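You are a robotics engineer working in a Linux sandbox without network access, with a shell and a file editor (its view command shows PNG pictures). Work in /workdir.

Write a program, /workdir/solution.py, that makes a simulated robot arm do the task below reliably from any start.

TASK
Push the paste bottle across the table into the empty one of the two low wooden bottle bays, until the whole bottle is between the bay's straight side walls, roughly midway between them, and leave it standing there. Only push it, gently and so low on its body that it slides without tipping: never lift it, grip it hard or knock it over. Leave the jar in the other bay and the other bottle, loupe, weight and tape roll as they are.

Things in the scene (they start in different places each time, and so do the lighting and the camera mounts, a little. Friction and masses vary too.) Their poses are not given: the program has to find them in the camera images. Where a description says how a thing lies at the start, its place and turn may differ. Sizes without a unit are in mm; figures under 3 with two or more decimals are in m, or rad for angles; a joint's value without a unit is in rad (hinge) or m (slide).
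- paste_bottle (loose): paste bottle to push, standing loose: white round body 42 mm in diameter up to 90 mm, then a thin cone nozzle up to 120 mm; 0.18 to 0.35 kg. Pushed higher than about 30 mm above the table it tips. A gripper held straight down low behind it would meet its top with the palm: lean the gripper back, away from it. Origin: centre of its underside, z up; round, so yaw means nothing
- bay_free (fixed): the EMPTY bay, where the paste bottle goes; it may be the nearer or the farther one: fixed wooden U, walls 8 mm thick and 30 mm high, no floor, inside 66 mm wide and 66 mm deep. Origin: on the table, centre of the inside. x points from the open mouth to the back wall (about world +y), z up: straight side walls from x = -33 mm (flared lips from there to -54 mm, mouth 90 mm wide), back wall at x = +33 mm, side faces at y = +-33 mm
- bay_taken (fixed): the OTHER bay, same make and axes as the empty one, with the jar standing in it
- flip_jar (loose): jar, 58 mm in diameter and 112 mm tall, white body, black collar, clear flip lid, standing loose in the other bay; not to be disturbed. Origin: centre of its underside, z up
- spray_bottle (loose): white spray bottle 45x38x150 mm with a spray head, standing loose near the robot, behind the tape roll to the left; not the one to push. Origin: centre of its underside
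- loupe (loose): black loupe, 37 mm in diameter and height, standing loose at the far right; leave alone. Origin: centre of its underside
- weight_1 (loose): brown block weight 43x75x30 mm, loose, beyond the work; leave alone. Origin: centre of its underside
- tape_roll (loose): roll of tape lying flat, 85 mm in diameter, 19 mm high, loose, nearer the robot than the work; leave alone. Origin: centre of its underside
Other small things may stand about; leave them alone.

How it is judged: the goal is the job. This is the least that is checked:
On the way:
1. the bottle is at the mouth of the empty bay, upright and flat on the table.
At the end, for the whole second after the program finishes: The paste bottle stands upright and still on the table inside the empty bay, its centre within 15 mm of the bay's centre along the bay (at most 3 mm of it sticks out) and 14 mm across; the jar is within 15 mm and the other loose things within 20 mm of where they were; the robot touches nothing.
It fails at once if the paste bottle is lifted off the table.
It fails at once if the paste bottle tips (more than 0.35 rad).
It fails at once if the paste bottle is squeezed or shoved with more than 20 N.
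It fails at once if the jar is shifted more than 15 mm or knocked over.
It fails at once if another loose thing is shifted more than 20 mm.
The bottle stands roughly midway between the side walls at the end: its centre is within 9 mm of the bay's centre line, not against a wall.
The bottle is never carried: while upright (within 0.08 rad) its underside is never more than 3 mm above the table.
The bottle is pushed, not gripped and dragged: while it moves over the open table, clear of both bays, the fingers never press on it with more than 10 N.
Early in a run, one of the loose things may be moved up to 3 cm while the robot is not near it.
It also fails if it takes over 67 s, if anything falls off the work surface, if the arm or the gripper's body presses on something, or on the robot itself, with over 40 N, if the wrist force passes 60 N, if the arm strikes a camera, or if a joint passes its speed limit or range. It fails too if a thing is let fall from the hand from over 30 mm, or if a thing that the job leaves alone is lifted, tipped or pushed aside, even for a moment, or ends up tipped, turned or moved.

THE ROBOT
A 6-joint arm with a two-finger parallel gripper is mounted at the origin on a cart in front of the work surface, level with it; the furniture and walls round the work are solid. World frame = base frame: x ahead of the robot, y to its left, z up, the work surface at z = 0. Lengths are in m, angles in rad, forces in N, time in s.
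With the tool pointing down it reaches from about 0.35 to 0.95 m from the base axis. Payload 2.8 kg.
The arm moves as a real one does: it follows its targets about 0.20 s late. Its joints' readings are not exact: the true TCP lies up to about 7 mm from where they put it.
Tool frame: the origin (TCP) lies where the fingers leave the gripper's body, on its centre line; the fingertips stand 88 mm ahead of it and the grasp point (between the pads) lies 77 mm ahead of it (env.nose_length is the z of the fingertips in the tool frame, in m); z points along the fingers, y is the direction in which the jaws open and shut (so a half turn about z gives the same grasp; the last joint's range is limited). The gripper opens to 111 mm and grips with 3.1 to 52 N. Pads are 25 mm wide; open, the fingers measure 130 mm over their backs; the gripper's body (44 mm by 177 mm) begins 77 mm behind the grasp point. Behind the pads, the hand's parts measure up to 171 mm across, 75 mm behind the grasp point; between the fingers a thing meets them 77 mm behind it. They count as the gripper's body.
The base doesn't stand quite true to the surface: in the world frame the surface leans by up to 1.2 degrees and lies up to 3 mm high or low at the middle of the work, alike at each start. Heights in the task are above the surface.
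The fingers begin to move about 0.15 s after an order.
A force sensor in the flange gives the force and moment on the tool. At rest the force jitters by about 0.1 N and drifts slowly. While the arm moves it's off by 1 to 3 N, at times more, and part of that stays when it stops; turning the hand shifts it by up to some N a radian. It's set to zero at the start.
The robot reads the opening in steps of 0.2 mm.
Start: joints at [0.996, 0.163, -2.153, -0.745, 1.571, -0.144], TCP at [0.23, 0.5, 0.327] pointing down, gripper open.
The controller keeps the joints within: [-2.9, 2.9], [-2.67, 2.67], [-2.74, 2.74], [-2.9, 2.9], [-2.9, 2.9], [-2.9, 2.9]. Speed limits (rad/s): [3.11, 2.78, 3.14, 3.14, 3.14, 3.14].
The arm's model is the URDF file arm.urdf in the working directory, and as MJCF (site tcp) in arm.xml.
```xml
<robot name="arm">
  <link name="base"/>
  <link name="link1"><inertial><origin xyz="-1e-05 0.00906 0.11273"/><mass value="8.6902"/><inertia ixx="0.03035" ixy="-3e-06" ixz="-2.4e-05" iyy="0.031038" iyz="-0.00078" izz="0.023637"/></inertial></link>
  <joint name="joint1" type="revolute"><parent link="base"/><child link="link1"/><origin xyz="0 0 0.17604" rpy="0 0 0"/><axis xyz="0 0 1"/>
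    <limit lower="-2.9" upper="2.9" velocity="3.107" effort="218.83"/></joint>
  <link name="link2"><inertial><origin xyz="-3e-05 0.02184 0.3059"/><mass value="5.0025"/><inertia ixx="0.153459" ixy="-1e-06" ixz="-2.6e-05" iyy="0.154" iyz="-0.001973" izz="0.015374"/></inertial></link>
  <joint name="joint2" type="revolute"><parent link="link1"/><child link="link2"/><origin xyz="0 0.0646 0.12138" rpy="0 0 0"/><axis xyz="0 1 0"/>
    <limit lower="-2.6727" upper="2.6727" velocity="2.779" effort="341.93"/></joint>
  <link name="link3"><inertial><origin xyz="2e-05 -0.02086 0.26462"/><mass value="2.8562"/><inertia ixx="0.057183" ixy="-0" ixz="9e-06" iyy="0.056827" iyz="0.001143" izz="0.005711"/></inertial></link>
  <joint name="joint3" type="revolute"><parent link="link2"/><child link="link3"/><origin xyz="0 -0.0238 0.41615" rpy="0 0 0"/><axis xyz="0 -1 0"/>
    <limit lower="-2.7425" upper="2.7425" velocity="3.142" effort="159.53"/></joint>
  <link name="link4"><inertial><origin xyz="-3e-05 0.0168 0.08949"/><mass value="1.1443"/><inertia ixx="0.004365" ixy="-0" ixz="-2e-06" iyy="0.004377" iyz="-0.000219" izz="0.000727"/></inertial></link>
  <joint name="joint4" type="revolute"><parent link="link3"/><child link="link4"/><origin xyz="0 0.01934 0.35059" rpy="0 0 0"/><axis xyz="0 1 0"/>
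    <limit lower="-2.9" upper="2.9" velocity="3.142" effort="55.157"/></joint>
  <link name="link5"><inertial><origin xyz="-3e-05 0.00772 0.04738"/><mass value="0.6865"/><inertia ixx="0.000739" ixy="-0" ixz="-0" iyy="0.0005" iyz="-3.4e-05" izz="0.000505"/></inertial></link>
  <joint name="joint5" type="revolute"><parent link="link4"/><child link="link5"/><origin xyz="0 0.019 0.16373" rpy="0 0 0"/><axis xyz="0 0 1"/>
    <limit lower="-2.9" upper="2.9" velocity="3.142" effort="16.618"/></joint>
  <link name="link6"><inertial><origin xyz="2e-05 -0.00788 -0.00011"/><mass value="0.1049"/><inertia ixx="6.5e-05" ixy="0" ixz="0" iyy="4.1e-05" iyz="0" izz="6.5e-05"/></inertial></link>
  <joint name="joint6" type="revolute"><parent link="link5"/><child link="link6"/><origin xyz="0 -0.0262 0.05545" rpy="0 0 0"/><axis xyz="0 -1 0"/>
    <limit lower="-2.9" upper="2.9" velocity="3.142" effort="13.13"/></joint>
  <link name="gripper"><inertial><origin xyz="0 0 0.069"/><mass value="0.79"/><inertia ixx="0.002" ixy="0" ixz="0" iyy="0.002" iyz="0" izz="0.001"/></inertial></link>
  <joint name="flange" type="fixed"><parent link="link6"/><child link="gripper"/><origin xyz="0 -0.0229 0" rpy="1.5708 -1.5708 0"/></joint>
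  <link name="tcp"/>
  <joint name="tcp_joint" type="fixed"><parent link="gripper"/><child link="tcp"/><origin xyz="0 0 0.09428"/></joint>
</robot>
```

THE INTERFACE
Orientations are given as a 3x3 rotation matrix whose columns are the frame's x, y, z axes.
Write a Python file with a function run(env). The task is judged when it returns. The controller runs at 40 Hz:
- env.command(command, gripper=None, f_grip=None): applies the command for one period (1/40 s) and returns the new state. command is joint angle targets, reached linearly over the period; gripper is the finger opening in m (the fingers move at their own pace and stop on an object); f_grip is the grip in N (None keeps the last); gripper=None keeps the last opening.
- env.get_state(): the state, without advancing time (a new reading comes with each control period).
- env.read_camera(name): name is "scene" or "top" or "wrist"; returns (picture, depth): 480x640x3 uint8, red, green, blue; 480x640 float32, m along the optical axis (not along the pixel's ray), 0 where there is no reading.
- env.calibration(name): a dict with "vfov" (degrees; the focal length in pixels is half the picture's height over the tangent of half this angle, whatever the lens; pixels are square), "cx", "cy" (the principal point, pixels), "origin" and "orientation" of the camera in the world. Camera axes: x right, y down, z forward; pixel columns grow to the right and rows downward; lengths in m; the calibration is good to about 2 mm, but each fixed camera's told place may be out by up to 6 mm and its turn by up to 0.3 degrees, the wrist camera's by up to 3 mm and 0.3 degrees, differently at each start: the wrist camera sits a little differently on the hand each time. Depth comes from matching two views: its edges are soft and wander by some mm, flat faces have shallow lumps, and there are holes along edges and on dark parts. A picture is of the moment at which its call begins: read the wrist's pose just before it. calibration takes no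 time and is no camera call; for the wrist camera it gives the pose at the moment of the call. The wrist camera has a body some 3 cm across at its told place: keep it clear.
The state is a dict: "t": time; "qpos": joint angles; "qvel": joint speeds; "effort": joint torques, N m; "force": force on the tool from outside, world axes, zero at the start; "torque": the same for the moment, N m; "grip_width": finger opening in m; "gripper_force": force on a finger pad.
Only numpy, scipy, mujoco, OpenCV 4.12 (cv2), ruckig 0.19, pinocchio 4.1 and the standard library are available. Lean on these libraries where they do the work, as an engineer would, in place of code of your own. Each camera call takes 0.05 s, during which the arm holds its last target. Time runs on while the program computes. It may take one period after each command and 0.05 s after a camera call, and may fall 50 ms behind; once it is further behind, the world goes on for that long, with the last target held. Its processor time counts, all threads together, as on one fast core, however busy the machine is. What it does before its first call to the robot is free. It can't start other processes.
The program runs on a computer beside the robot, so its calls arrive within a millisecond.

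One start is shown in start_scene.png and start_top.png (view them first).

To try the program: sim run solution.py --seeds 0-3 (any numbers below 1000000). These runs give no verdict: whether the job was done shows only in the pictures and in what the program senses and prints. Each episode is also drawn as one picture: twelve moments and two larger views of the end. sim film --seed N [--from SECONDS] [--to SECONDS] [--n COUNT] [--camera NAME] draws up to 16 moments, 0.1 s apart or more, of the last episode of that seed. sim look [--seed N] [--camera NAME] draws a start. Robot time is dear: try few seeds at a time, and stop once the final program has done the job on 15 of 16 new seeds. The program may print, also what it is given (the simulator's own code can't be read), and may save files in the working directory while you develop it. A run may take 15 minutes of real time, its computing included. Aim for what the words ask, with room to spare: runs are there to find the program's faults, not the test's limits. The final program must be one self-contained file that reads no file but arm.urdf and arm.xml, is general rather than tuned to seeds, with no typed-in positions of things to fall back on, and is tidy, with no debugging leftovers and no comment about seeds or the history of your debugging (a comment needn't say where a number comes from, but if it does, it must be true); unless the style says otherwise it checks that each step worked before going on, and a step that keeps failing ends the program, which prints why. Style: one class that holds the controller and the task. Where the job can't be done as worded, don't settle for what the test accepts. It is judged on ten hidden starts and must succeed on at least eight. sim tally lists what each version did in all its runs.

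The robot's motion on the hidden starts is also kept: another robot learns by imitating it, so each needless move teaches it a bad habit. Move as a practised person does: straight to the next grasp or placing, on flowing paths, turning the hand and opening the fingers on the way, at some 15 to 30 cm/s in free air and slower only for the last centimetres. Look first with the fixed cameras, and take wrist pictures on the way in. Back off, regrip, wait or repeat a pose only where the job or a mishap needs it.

View /workdir/start_scene.png

View /workdir/start_top.png

```bash
cd /workdir; ls -la; cat arm.xml; sim --help; nproc
```

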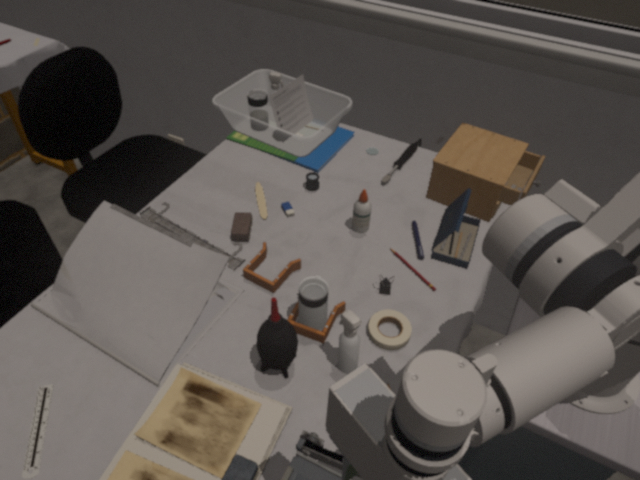

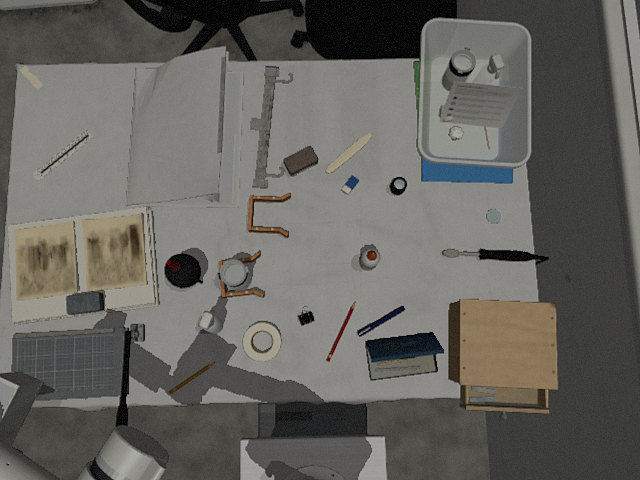

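```text
total 948
drwxr-xr-x  3 agent agent   4096 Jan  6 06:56 .
drwxr-xr-x 23 root  root    4096 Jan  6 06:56 ..
-rw-r--r--  1 agent agent   3052 Jan  1  1970 arm.urdf
-rw-r--r--  1 agent agent   2086 Jan  1  1970 arm.xml
drwxr-xr-x  2 agent agent   4096 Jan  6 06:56 pics
-rw-r--r--  1 agent agent 423514 Jan  1  1970 start_scene.png
-rw-r--r--  1 agent agent 522657 Jan  1  1970 start_top.png
<mujoco model="arm">
  <compiler angle="radian" eulerseq="XYZ"/>
  <worldbody>
    <body name="link1" pos="0 0 0.17604" euler="0 0 0">
      <joint name="joint1" axis="0 0 1" range="-2.9 2.9" armature="6.95"/>
      <inertial pos="-1e-05 0.00906 0.11273" mass="8.6902" fullinertia="0.03035 0.031038 0.023637 -3e-06 -2.4e-05 -0.00078"/>
      <body name="link2" pos="0 0.0646 0.12138" euler="0 0 0">
        <joint name="joint2" axis="0 1 0" range="-2.6727 2.6727" armature="19"/>
        <inertial pos="-3e-05 0.02184 0.3059" mass="5.0025" fullinertia="0.153459 0.154 0.015374 -1e-06 -2.6e-05 -0.001973"/>
        <body name="link3" pos="0 -0.0238 0.41615" euler="0 0 0">
          <joint name="joint3" axis="0 -1 0" range="-2.7425 2.7425" armature="2.46"/>
          <inertial pos="2e-05 -0.02086 0.26462" mass="2.8562" fullinertia="0.057183 0.056827 0.005711 -0 9e-06 0.001143"/>
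          <body name="link4" pos="0 0.01934 0.35059" euler="0 0 0">
            <joint name="joint4" axis="0 1 0" range="-2.9 2.9" armature="0.411"/>
            <inertial pos="-3e-05 0.0168 0.08949" mass="1.1443" fullinertia="0.004365 0.004377 0.000727 -0 -2e-06 -0.000219"/>
            <body name="link5" pos="0 0.019 0.16373" euler="0 0 0">
              <joint name="joint5" axis="0 0 1" range="-2.9 2.9" armature="0.114"/>
              <inertial pos="-3e-05 0.00772 0.04738" mass="0.6865" fullinertia="0.000739 0.0005 0.000505 -0 -0 -3.4e-05"/>
              <body name="link6" pos="0 -0.0262 0.05545" euler="0 0 0">
                <joint name="joint6" axis="0 -1 0" range="-2.9 2.9" armature="0.0932"/>
                <inertial pos="2e-05 -0.00788 -0.00011" mass="0.1049" fullinertia="6.5e-05 4.1e-05 6.5e-05 0 0 0"/>
                <body name="gripper" pos="0 -0.0229 0" euler="1.5708 -1.5708 0">
                  <inertial pos="0 0 0.069" mass="0.79" diaginertia="0.002 0.002 0.001"/>
                  <site name="tcp" pos="0 0 0.09428"/>
                </body>
              </body>
            </body>
          </body>
        </body>
      </body>
    </body>
  </worldbody>
</mujoco>usage: sim [-h] {run,look,film,tally} ...

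positional arguments:
  {run,look,film,tally}

options:
  -h, --help            show this help message and exit
4
```

```bash
cd /workdir; sim run --help; sim look --help; sim film --help; mkdir -p dev; cat > dev/grab.py <<'E'
import numpy as np, pickle, time, os
def run(env):
    d={'state':env.get_state(),'nose':env.nose_length}
    for n in ('top','scene','wrist'):
        d[n]=(env.calibration(n),)+tuple(env.read_camera(n))
    k=len([f for f in os.listdir('/workdir/dev') if f.startswith('g_')])
    pickle.dump(d,open('/workdir/dev/g_%d.pkl'%int(abs(d['top'][0]['origin'][0])*1e7),'wb'))
    print(int(abs(d['top'][0]['origin'][0])*1e7), d['state'],[d[n][0] for n in ('top','scene','wrist')], [a for a in dir(env) if a[0]!='_'])
E
sim run dev/grab.py --seeds 0-7; ls dev pics
```

```text
usage: sim run [-h] [--seeds SEEDS] [--film] program

positional arguments:
  program

options:
  -h, --help     show this help message and exit
  --seeds SEEDS
  --film
usage: sim look [-h] [--seed SEED] [--camera CAMERA]

options:
  -h, --help       show this help message and exit
  --seed SEED
  --camera CAMERA
usage: sim film [-h] [--seed SEED] [--from START] [--to STOP] [--n N]
                [--camera CAMERA]

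options:
  -h, --help       show this help message and exit
  --seed SEED
  --from START
  --to STOP
  --n N
  --camera CAMERA
seed 0: ran (1.45 s)
  peaks (forces smoothed over 0.04 s; joint_speed as a share of its limit): {'wrist_N': 0.03, 'joint_speed': 0.0}
  printed:
    3364800 {'t': 0.0, 'qpos': array([ 0.99559039,  0.16307885, -2.15382945, -0.74449044,  1.57079382,
           -0.14440602]), 'qvel': array([ 0.00087843, -0.00039293, -0.00145779, -0.00092227, -0.00175624,
            0.00012359]), 'effort': array([ 2.77827358e-01, -2.27451367e+01,  2.24991659e+01, -4.37793534e+00,
            1.47747774e-02,  1.45851482e-03]), 'force': array([0., 0., 0.]), 'torque': array([-8.93242416e-05, -1.25682062e-03,  7.60263861e-04]), 'gripper_force': 0.0, 'grip_width': 0.11090799999999999} [{'vfov': 45.11257450471819, 'cx': 315.7405246710279, 'cy': 241.17079590305607, 'origin': array([0.33648003, 0.02109634, 1.32329309]), 'orientation': array([[ 0.00251048, -0.98024832,  0.1977547 ],
           [-0.99990992, -0.00506806, -0.01242806],
           [ 0.01318482, -0.19770569, -0.98017275]])}, {'vfov': 51.531975839892844, 'cx': 315.14370620592774, 'cy': 236.79752377945482, 'origin': array([0.23817679, 0.66168621, 0.80399356]), 'orientation': array([[-0.91274316, -0.27772583,  0.29961356],
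           [-0.40799719,  0.65725702, -0.63368092],
           [-0.02093356, -0.70062941, -0.71321821]])}, {'vfov': 51.639820848340825, 'cx': 318.23024979310367, 'cy': 246.8784475021837, 'origin': array([0.2445885 , 0.57859832, 0.40126974]), 'orientation': array([[ 9.08438676e-01, -4.01003821e-01, -1.18047057e-01],
           [-4.18018138e-01, -8.71399400e-01, -2.56756541e-01],
           [ 9.42191335e-05,  2.82593383e-01, -9.59239788e-01]])}] ['Unreachable', 'calibration', 'command', 'get_state', 'nose_length', 'read_camera']
seed 1: ran (1.45 s)
  peaks (forces smoothed over 0.04 s; joint_speed as a share of its limit): {'wrist_N': 0.03, 'joint_speed': 0.0}
  printed:
    3362960 {'t': 0.0, 'qpos': array([ 0.99559309,  0.16308133, -2.15383322, -0.74449314,  1.57079459,
           -0.14439886]), 'qvel': array([-0.0003616 ,  0.00048121, -0.00119331, -0.00025059,  0.00169438,
            0.00168823]), 'effort': array([ 2.78608854e-01, -2.27498624e+01,  2.25009496e+01, -4.37740015e+00,
            1.87571031e-02,  3.37296437e-03]), 'force': array([0., 0., 0.]), 'torque': array([0.01456727, 0.00971095, 0.00548911]), 'gripper_force': 0.0, 'grip_width': 0.11090799999999999} [{'vfov': 45.11257450471819, 'cx': 315.7405246710279, 'cy': 241.17079590305607, 'origin': array([0.33629607, 0.01035801, 1.31892305]), 'orientation': array([[-0.01914105, -0.98462081,  0.17365334],
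           [-0.99971647,  0.0163878 , -0.01727496],
           [ 0.01416349, -0.17393477, -0.98465532]])}, {'vfov': 51.531975839892844, 'cx': 315.14370620592774, 'cy': 236.79752377945482, 'origin': array([0.25432413, 0.68009955, 0.80660963]), 'orientation': array([[-0.8886816 , -0.32374413,  0.32470719],
           [-0.45847034,  0.63830183, -0.61836537],
           [-0.00706903, -0.69839854, -0.71567417]])}, {'vfov': 51.639820848340825, 'cx': 318.23024979310367, 'cy': 246.8784475021837, 'origin': array([0.24459039, 0.5785972 , 0.40126931]), 'orientation': array([[ 9.08438676e-01, -4.01003821e-01, -1.18047057e-01],
           [-4.18018138e-01, -8.71399400e-01, -2.56756541e-01],
           [ 9.42191335e-05,  2.82593383e-01, -9.59239788e-01]])}] ['Unreachable', 'calibration', 'command', 'get_state', 'nose_length', 'read_camera']
seed 2: ran (1.45 s)
  peaks (forces smoothed over 0.04 s; joint_speed as a share of its limit): {'wrist_N': 0.03, 'joint_speed': 0.0}
  printed:
    3223085 {'t': 0.0, 'qpos': array([ 0.99559673,  0.16308143, -2.15383148, -0.7444907 ,  1.57079165,
           -0.14439669]), 'qvel': array([-0.00058522, -0.00063837,  0.00147827,  0.00047103,  0.0008255 ,
           -0.00119495]), 'effort': array([ 2.77840305e-01, -2.27530391e+01,  2.24990251e+01, -4.37800718e+00,
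            1.51017797e-02, -2.57893755e-03]), 'force': array([0., 0., 0.]), 'torque': array([-0.00022362,  0.00211631,  0.00159589]), 'gripper_force': 0.0, 'grip_width': 0.11090799999999999} [{'vfov': 45.11257450471819, 'cx': 315.7405246710279, 'cy': 241.17079590305607, 'origin': array([0.32230855, 0.00314452, 1.34774685]), 'orientation': array([[-0.02895744, -0.98075892,  0.1930632 ],
           [-0.99957797,  0.02796481, -0.00786516],
           [ 0.00231485, -0.19320948, -0.9811548 ]])}, {'vfov': 51.531975839892844, 'cx': 315.14370620592774, 'cy': 236.79752377945482, 'origin': array([0.23343473, 0.66147869, 0.81254616]), 'orientation': array([[-0.89427107, -0.31950145,  0.31336572],
           [-0.4475208 ,  0.6417157 , -0.62283713],
           [-0.00209434, -0.69722291, -0.71685133]])}, {'vfov': 51.639820848340825, 'cx': 318.23024979310367, 'cy': 246.8784475021837, 'origin': array([0.24459808, 0.57859484, 0.40127138]), 'orientation': array([[ 9.08438676e-01, -4.01003821e-01, -1.18047057e-01],
           [-4.18018138e-01, -8.71399400e-01, -2.56756541e-01],
           [ 9.42191335e-05,  2.82593383e-01, -9.59239788e-01]])}] ['Unreachable', 'calibration', 'command', 'get_state', 'nose_length', 'read_camera']
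seed 3: ran (1.45 s)
  peaks (forces smoothed over 0.04 s; joint_speed as a share of its limit): {'wrist_N': 0.03, 'joint_speed': 0.0}
  printed:
    3376039 {'t': 0.0, 'qpos': array([ 0.99559411,  0.16308094, -2.15383418, -0.744491  ,  1.57079823,
           -0.14440029]), 'qvel': array([-0.00088053,  0.00106105,  0.0005342 ,  0.00082798, -0.00061529,
           -0.00077385]), 'effort': array([ 2.74824051e-01, -2.27583762e+01,  2.24982132e+01, -4.37396408e+00,
            1.68023703e-02, -4.99808734e-04]), 'force': array([0., 0., 0.]), 'torque': array([-0.011468  ,  0.0017962 ,  0.00874234]), 'gripper_force': 0.0, 'grip_width': 0.11090799999999999} [{'vfov': 45.11257450471819, 'cx': 315.7405246710279, 'cy': 241.17079590305607, 'origin': array([0.33760394, 0.00266435, 1.342806  ]), 'orientation': array([[-0.01233006, -0.9834708 ,  0.18064647],
           [-0.99990751,  0.01109017, -0.00787209],
           [ 0.00573858, -0.18072683, -0.98351659]])}, {'vfov': 51.531975839892844, 'cx': 315.14370620592774, 'cy': 236.79752377945482, 'origin': array([0.24294955, 0.67320059, 0.81676975]), 'orientation': array([[-0.8871568 , -0.33815027,  0.31401785],
           [-0.46130588,  0.63181239, -0.62290447],
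           [ 0.01223495, -0.69747222, -0.71650737]])}, {'vfov': 51.639820848340825, 'cx': 318.23024979310367, 'cy': 246.8784475021837, 'origin': array([0.24459133, 0.57859665, 0.40126914]), 'orientation': array([[ 9.08438676e-01, -4.01003821e-01, -1.18047057e-01],
           [-4.18018138e-01, -8.71399400e-01, -2.56756541e-01],
           [ 9.42191335e-05,  2.82593383e-01, -9.59239788e-01]])}] ['Unreachable', 'calibration', 'command', 'get_state', 'nose_length', 'read_camera']
seed 4: ran (1.45 s)
  peaks (forces smoothed over 0.04 s; joint_speed as a share of its limit): {'wrist_N': 0.03, 'joint_speed': 0.0}
  printed:
    3385165 {'t': 0.0, 'qpos': array([ 0.99559373,  0.16308145, -2.15383224, -0.74448884,  1.57079515,
           -0.14440047]), 'qvel': array([-0.00021425,  0.00058973, -0.00017209, -0.00097638, -0.0010887 ,
            0.00055014]), 'effort': array([ 2.77211817e-01, -2.27558352e+01,  2.24981971e+01, -4.37657806e+00,
            1.18788637e-02, -1.95508009e-03]), 'force': array([0., 0., 0.]), 'torque': array([ 0.00203433, -0.00380488,  0.01780498]), 'gripper_force': 0.0, 'grip_width': 0.11090799999999999} [{'vfov': 45.11257450471819, 'cx': 315.7405246710279, 'cy': 241.17079590305607, 'origin': array([0.33851657, 0.00852825, 1.31556015]), 'orientation': array([[-0.03254856, -0.97937103,  0.19943164],
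           [-0.99937888,  0.02919443, -0.01973692],
           [ 0.01350748, -0.19995018, -0.97971296]])}, {'vfov': 51.531975839892844, 'cx': 315.14370620592774, 'cy': 236.79752377945482, 'origin': array([0.24933483, 0.68413358, 0.82817832]), 'orientation': array([[-0.89488211, -0.32205038,  0.30898149],
           [-0.44629289,  0.64116108, -0.6242877 ],
           [ 0.00294519, -0.69656013, -0.71749237]])}, {'vfov': 51.639820848340825, 'cx': 318.23024979310367, 'cy': 246.8784475021837, 'origin': array([0.24458863, 0.57859784, 0.40126901]), 'orientation': array([[ 9.08438676e-01, -4.01003821e-01, -1.18047057e-01],
           [-4.18018138e-01, -8.71399400e-01, -2.56756541e-01],
           [ 9.42191335e-05,  2.82593383e-01, -9.59239788e-01]])}] ['Unreachable', 'calibration', 'command', 'get_state', 'nose_length', 'read_camera']
seed 5: ran (1.45 s)
  peaks (forces smoothed over 0.04 s; joint_speed as a share of its limit): {'wrist_N': 0.03, 'joint_speed': 0.0}
  printed:
    3126668 {'t': 0.0, 'qpos': array([ 0.99559431,  0.16307858, -2.15383295, -0.74449513,  1.57079567,
           -0.14440387]), 'qvel': array([ 4.68991606e-04,  2.05759378e-03, -5.36271951e-04, -1.77643961e-03,
            2.91611474e-04,  9.53967859e-05]), 'effort': array([ 2.77568284e-01, -2.27624402e+01,  2.24945875e+01, -4.37491704e+00,
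            1.09116246e-02,  1.69478527e-03]), 'force': array([0., 0., 0.]), 'torque': array([-0.01713535, -0.00602669, -0.00146188]), 'gripper_force': 0.0, 'grip_width': 0.11090799999999999} [{'vfov': 45.11257450471819, 'cx': 315.7405246710279, 'cy': 241.17079590305607, 'origin': array([0.31266685, 0.00903512, 1.34533334]), 'orientation': array([[-0.0196461 , -0.97860968,  0.20478555],
           [-0.99974573,  0.01696083, -0.01485981],
           [ 0.01106862, -0.20502541, -0.97869406]])}, {'vfov': 51.531975839892844, 'cx': 315.14370620592774, 'cy': 236.79752377945482, 'origin': array([0.24506921, 0.68935838, 0.80502423]), 'orientation': array([[-0.88884579, -0.31067033,  0.33680426],
           [-0.45806272,  0.62087116, -0.63615843],
           [-0.01147651, -0.71972422, -0.69416521]])}, {'vfov': 51.639820848340825, 'cx': 318.23024979310367, 'cy': 246.8784475021837, 'origin': array([0.24459703, 0.57859538, 0.40127146]), 'orientation': array([[ 9.08438676e-01, -4.01003821e-01, -1.18047057e-01],
           [-4.18018138e-01, -8.71399400e-01, -2.56756541e-01],
           [ 9.42191335e-05,  2.82593383e-01, -9.59239788e-01]])}] ['Unreachable', 'calibration', 'command', 'get_state', 'nose_length', 'read_camera']
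seed 6: ran (1.45 s)
  peaks (forces smoothed over 0.04 s; joint_speed as a share of its limit): {'wrist_N': 0.03, 'joint_speed': 0.0}
  printed:
    3204376 {'t': 0.0, 'qpos': array([ 0.99559014,  0.16307814, -2.15383305, -0.74449216,  1.57079075,
           -0.14439716]), 'qvel': array([-0.00098766,  0.00171114,  0.00047006, -0.00111797, -0.00083553,
            0.00068392]), 'effort': array([ 2.76091194e-01, -2.27562156e+01,  2.24987867e+01, -4.37320085e+00,
            1.85507411e-02,  1.62846716e-03]), 'force': array([0., 0., 0.]), 'torque': array([ 0.00211941, -0.01146725,  0.00790709]), 'gripper_force': 0.0, 'grip_width': 0.11090799999999999} [{'vfov': 45.11257450471819, 'cx': 315.7405246710279, 'cy': 241.17079590305607, 'origin': array([ 0.32043761, -0.00967738,  1.34650327]), 'orientation': array([[ 0.0235314 , -0.98163722,  0.18930042],
           [-0.99967001, -0.0250559 , -0.00566388],
           [ 0.01030297, -0.18910467, -0.98190288]])}, {'vfov': 51.531975839892844, 'cx': 315.14370620592774, 'cy': 236.79752377945482, 'origin': array([0.25567572, 0.68983147, 0.82919919]), 'orientation': array([[-0.90469941, -0.28943186,  0.31264704],
           [-0.42556911,  0.64877329, -0.63085985],
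           [-0.02024611, -0.70379146, -0.71011807]])}, {'vfov': 51.639820848340825, 'cx': 318.23024979310367, 'cy': 246.8784475021837, 'origin': array([0.24459023, 0.57859701, 0.40126887]), 'orientation': array([[ 9.08438676e-01, -4.01003821e-01, -1.18047057e-01],
           [-4.18018138e-01, -8.71399400e-01, -2.56756541e-01],
           [ 9.42191335e-05,  2.82593383e-01, -9.59239788e-01]])}] ['Unreachable', 'calibration', 'command', 'get_state', 'nose_length', 'read_camera']
seed 7: ran (1.45 s)
  peaks (forces smoothed over 0.04 s; joint_speed as a share of its limit): {'wrist_N': 0.03, 'joint_speed': 0.0}
  printed:
    3376459 {'t': 0.0, 'qpos': array([ 0.99559113,  0.16308154, -2.15383362, -0.74449617,  1.57079517,
           -0.14440299]), 'qvel': array([-7.33332483e-04,  2.32839792e-04,  4.32702832e-04, -1.44652929e-05,
            1.22584492e-03, -9.12941457e-04]), 'effort': array([ 2.77118240e-01, -2.27521525e+01,  2.24958657e+01, -4.36976400e+00,
            1.23404111e-02, -4.99475649e-03]), 'force': array([0., 0., 0.]), 'torque': array([ 0.01351329, -0.00471016, -0.01247687]), 'gripper_force': 0.0, 'grip_width': 0.11090799999999999} [{'vfov': 45.11257450471819, 'cx': 315.7405246710279, 'cy': 241.17079590305607, 'origin': array([0.33764591, 0.01924781, 1.31556016]), 'orientation': array([[-0.01582023, -0.98327845,  0.18142   ],
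           [-0.99924812,  0.00912462, -0.03768213],
           [ 0.03539664, -0.18187974, -0.98268349]])}, {'vfov': 51.531975839892844, 'cx': 315.14370620592774, 'cy': 236.79752377945482, 'origin': array([0.22427469, 0.6683207 , 0.80075037]), 'orientation': array([[-0.88875862, -0.30907484,  0.33849796],
           [-0.45822303,  0.61812288, -0.63871415],
           [-0.01182286, -0.72277026, -0.69098724]])}, {'vfov': 51.639820848340825, 'cx': 318.23024979310367, 'cy': 246.8784475021837, 'origin': array([0.24458914, 0.57859628, 0.40126676]), 'orientation': array([[ 9.08438676e-01, -4.01003821e-01, -1.18047057e-01],
           [-4.18018138e-01, -8.71399400e-01, -2.56756541e-01],
           [ 9.42191335e-05,  2.82593383e-01, -9.59239788e-01]])}] ['Unreachable', 'calibration', 'command', 'get_state', 'nose_length', 'read_camera']
8 run
dev:
g_3126668.pkl
g_3204376.pkl
g_3223085.pkl
g_3362960.pkl
g_3364800.pkl
g_3376039.pkl
g_3376459.pkl
g_3385165.pkl
grab.py

pics:
```

```bash
cd /workdir; cat > dev/util.py <<'E'
import numpy as np, pickle, cv2
ids=[3364800,3362960,3223085,3376039,3385165,3126668,3204376,3376459]
def load(i): return pickle.load(open(f'/workdir/dev/g_{ids[i]}.pkl','rb'))
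def cloud(c,d):
    f=240/np.tan(np.radians(c['vfov'])/2)
    v,u=np.mgrid[:480,:640]
    P=np.stack([(u-c['cx'])/f*d,(v-c['cy'])/f*d,d],-1)
    return P@c['orientation'].T+c['origin']
E
cat > dev/v.py <<'E'
from util import *
ims=[];hs=[]
for i in range(8):
    c,im,d=load(i)['top']
    P=cloud(c,d)
    h=cv2.applyColorMap(np.clip((P[...,2]+.02)/.15*255,0,255).astype('u1'),cv2.COLORMAP_TURBO);h[d==0]=0
    ims.append(cv2.resize(im[130:390,150:470,::-1],None,fx=1.5,fy=1.5,interpolation=cv2.INTER_CUBIC))
    hs.append(cv2.resize(h[130:390,150:470],None,fx=1.5,fy=1.5,interpolation=cv2.INTER_NEAREST))
cv2.imwrite('a.png',np.vstack([np.hstack(ims[:4]),np.hstack(ims[4:])]))
cv2.imwrite('b.png',np.vstack([np.hstack(hs[:4]),np.hstack(hs[4:])]))
D=load(0);o=[]
for n in('scene','wrist'):
    c,im,d=D[n];P=cloud(c,d)
    h=cv2.applyColorMap(np.clip((P[...,2]+.02)/.15*255,0,255).astype('u1'),cv2.COLORMAP_TURBO);h[d==0]=0
    o.append(np.hstack([im[...,::-1],h]))
cv2.imwrite('c.png',np.vstack(o))
E
cd dev; python v.py
```

View /workdir/dev/a.png

View /workdir/dev/b.png

View /workdir/dev/c.png

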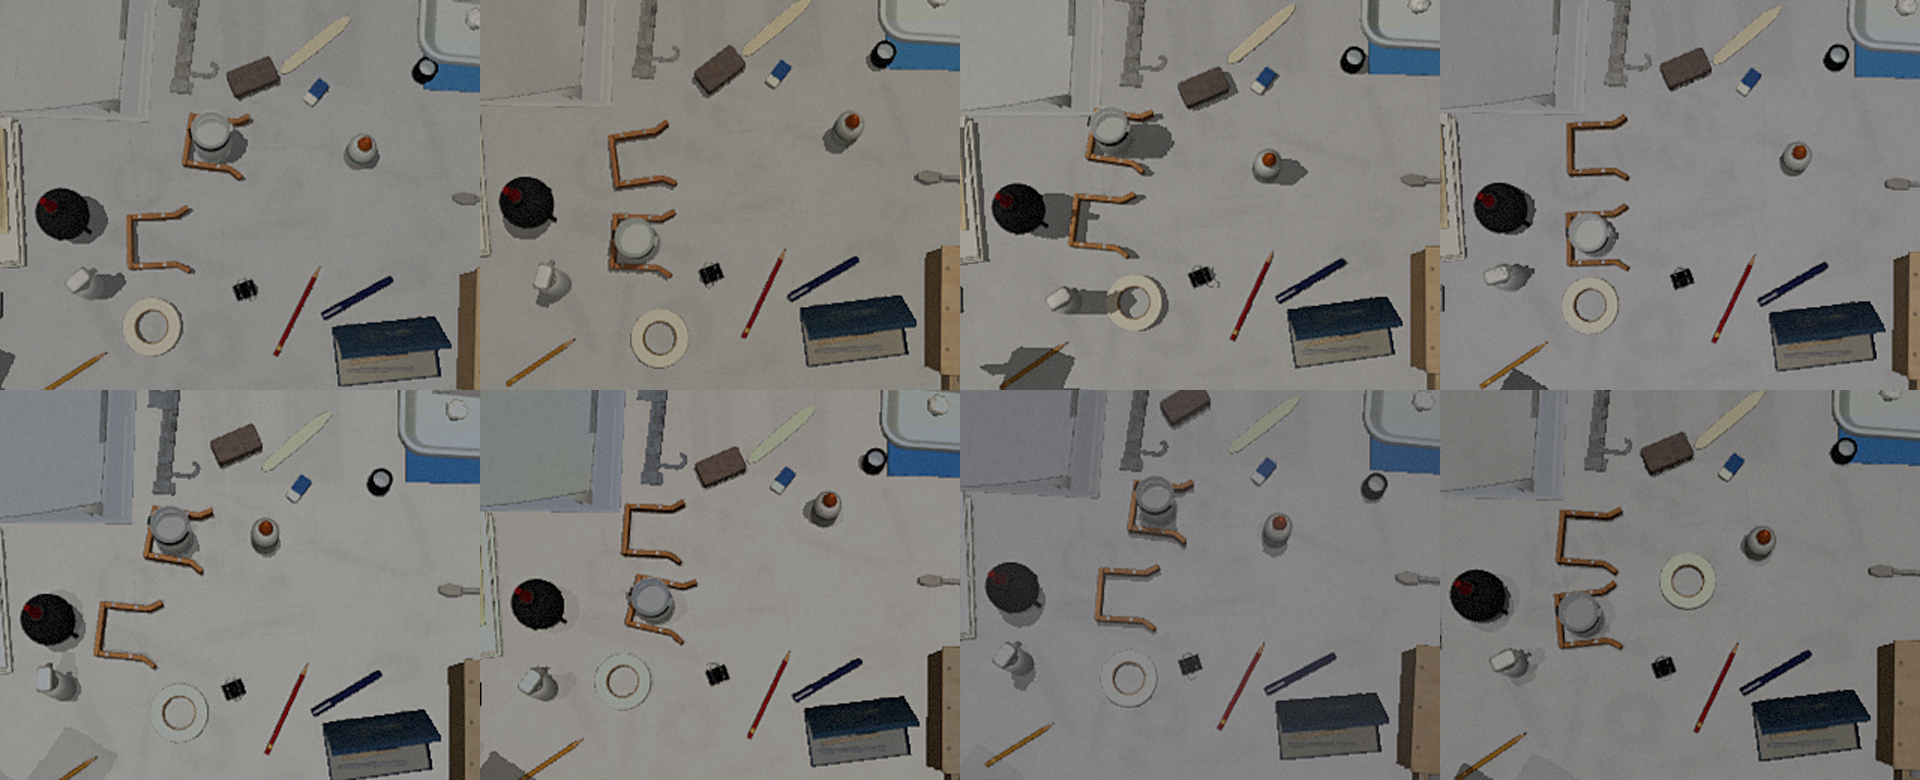

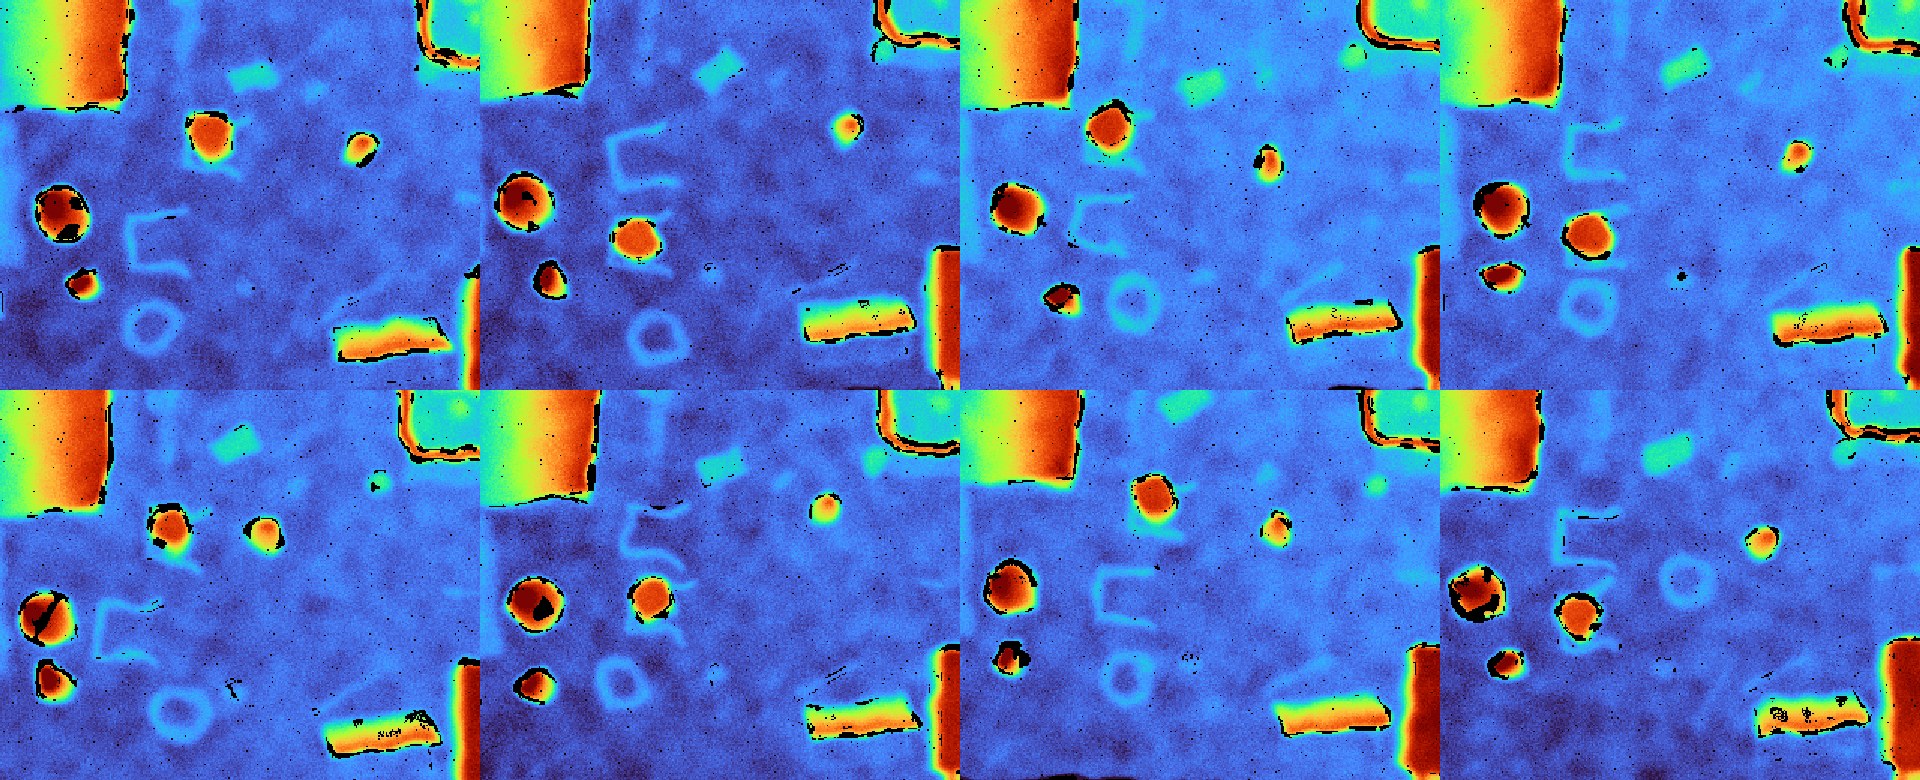

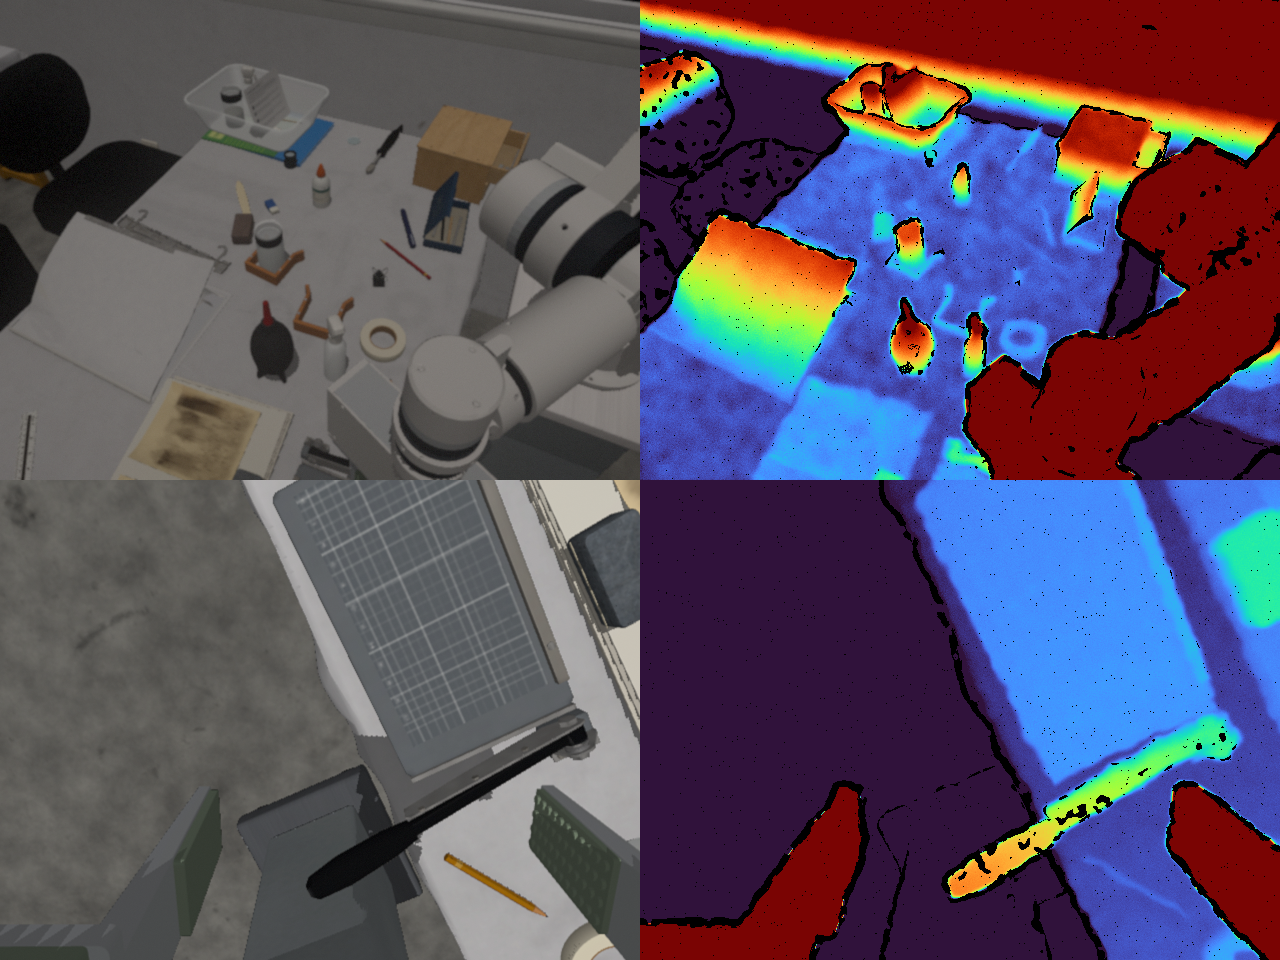

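```bash
cd /workdir; time (for s in $(seq 8 31); do sim look --seed $s --camera top; done) | tail -3; ls pics | head -30
```

```text
picture: /workdir/pics/look_22.png
picture: /workdir/pics/look_23.png
picture: /workdir/pics/look_24.png
look_1.png
look_10.png
look_11.png
look_12.png
look_13.png
look_14.png
look_15.png
look_16.png
look_17.png
look_18.png
look_19.png
look_2.png
look_20.png
look_21.png
look_22.png
look_23.png
look_24.png
look_3.png
look_4.png
look_5.png
look_6.png
look_7.png
look_8.png
look_9.png

real	1m10.446s
user	0m0.765s
sys	0m0.206s
```

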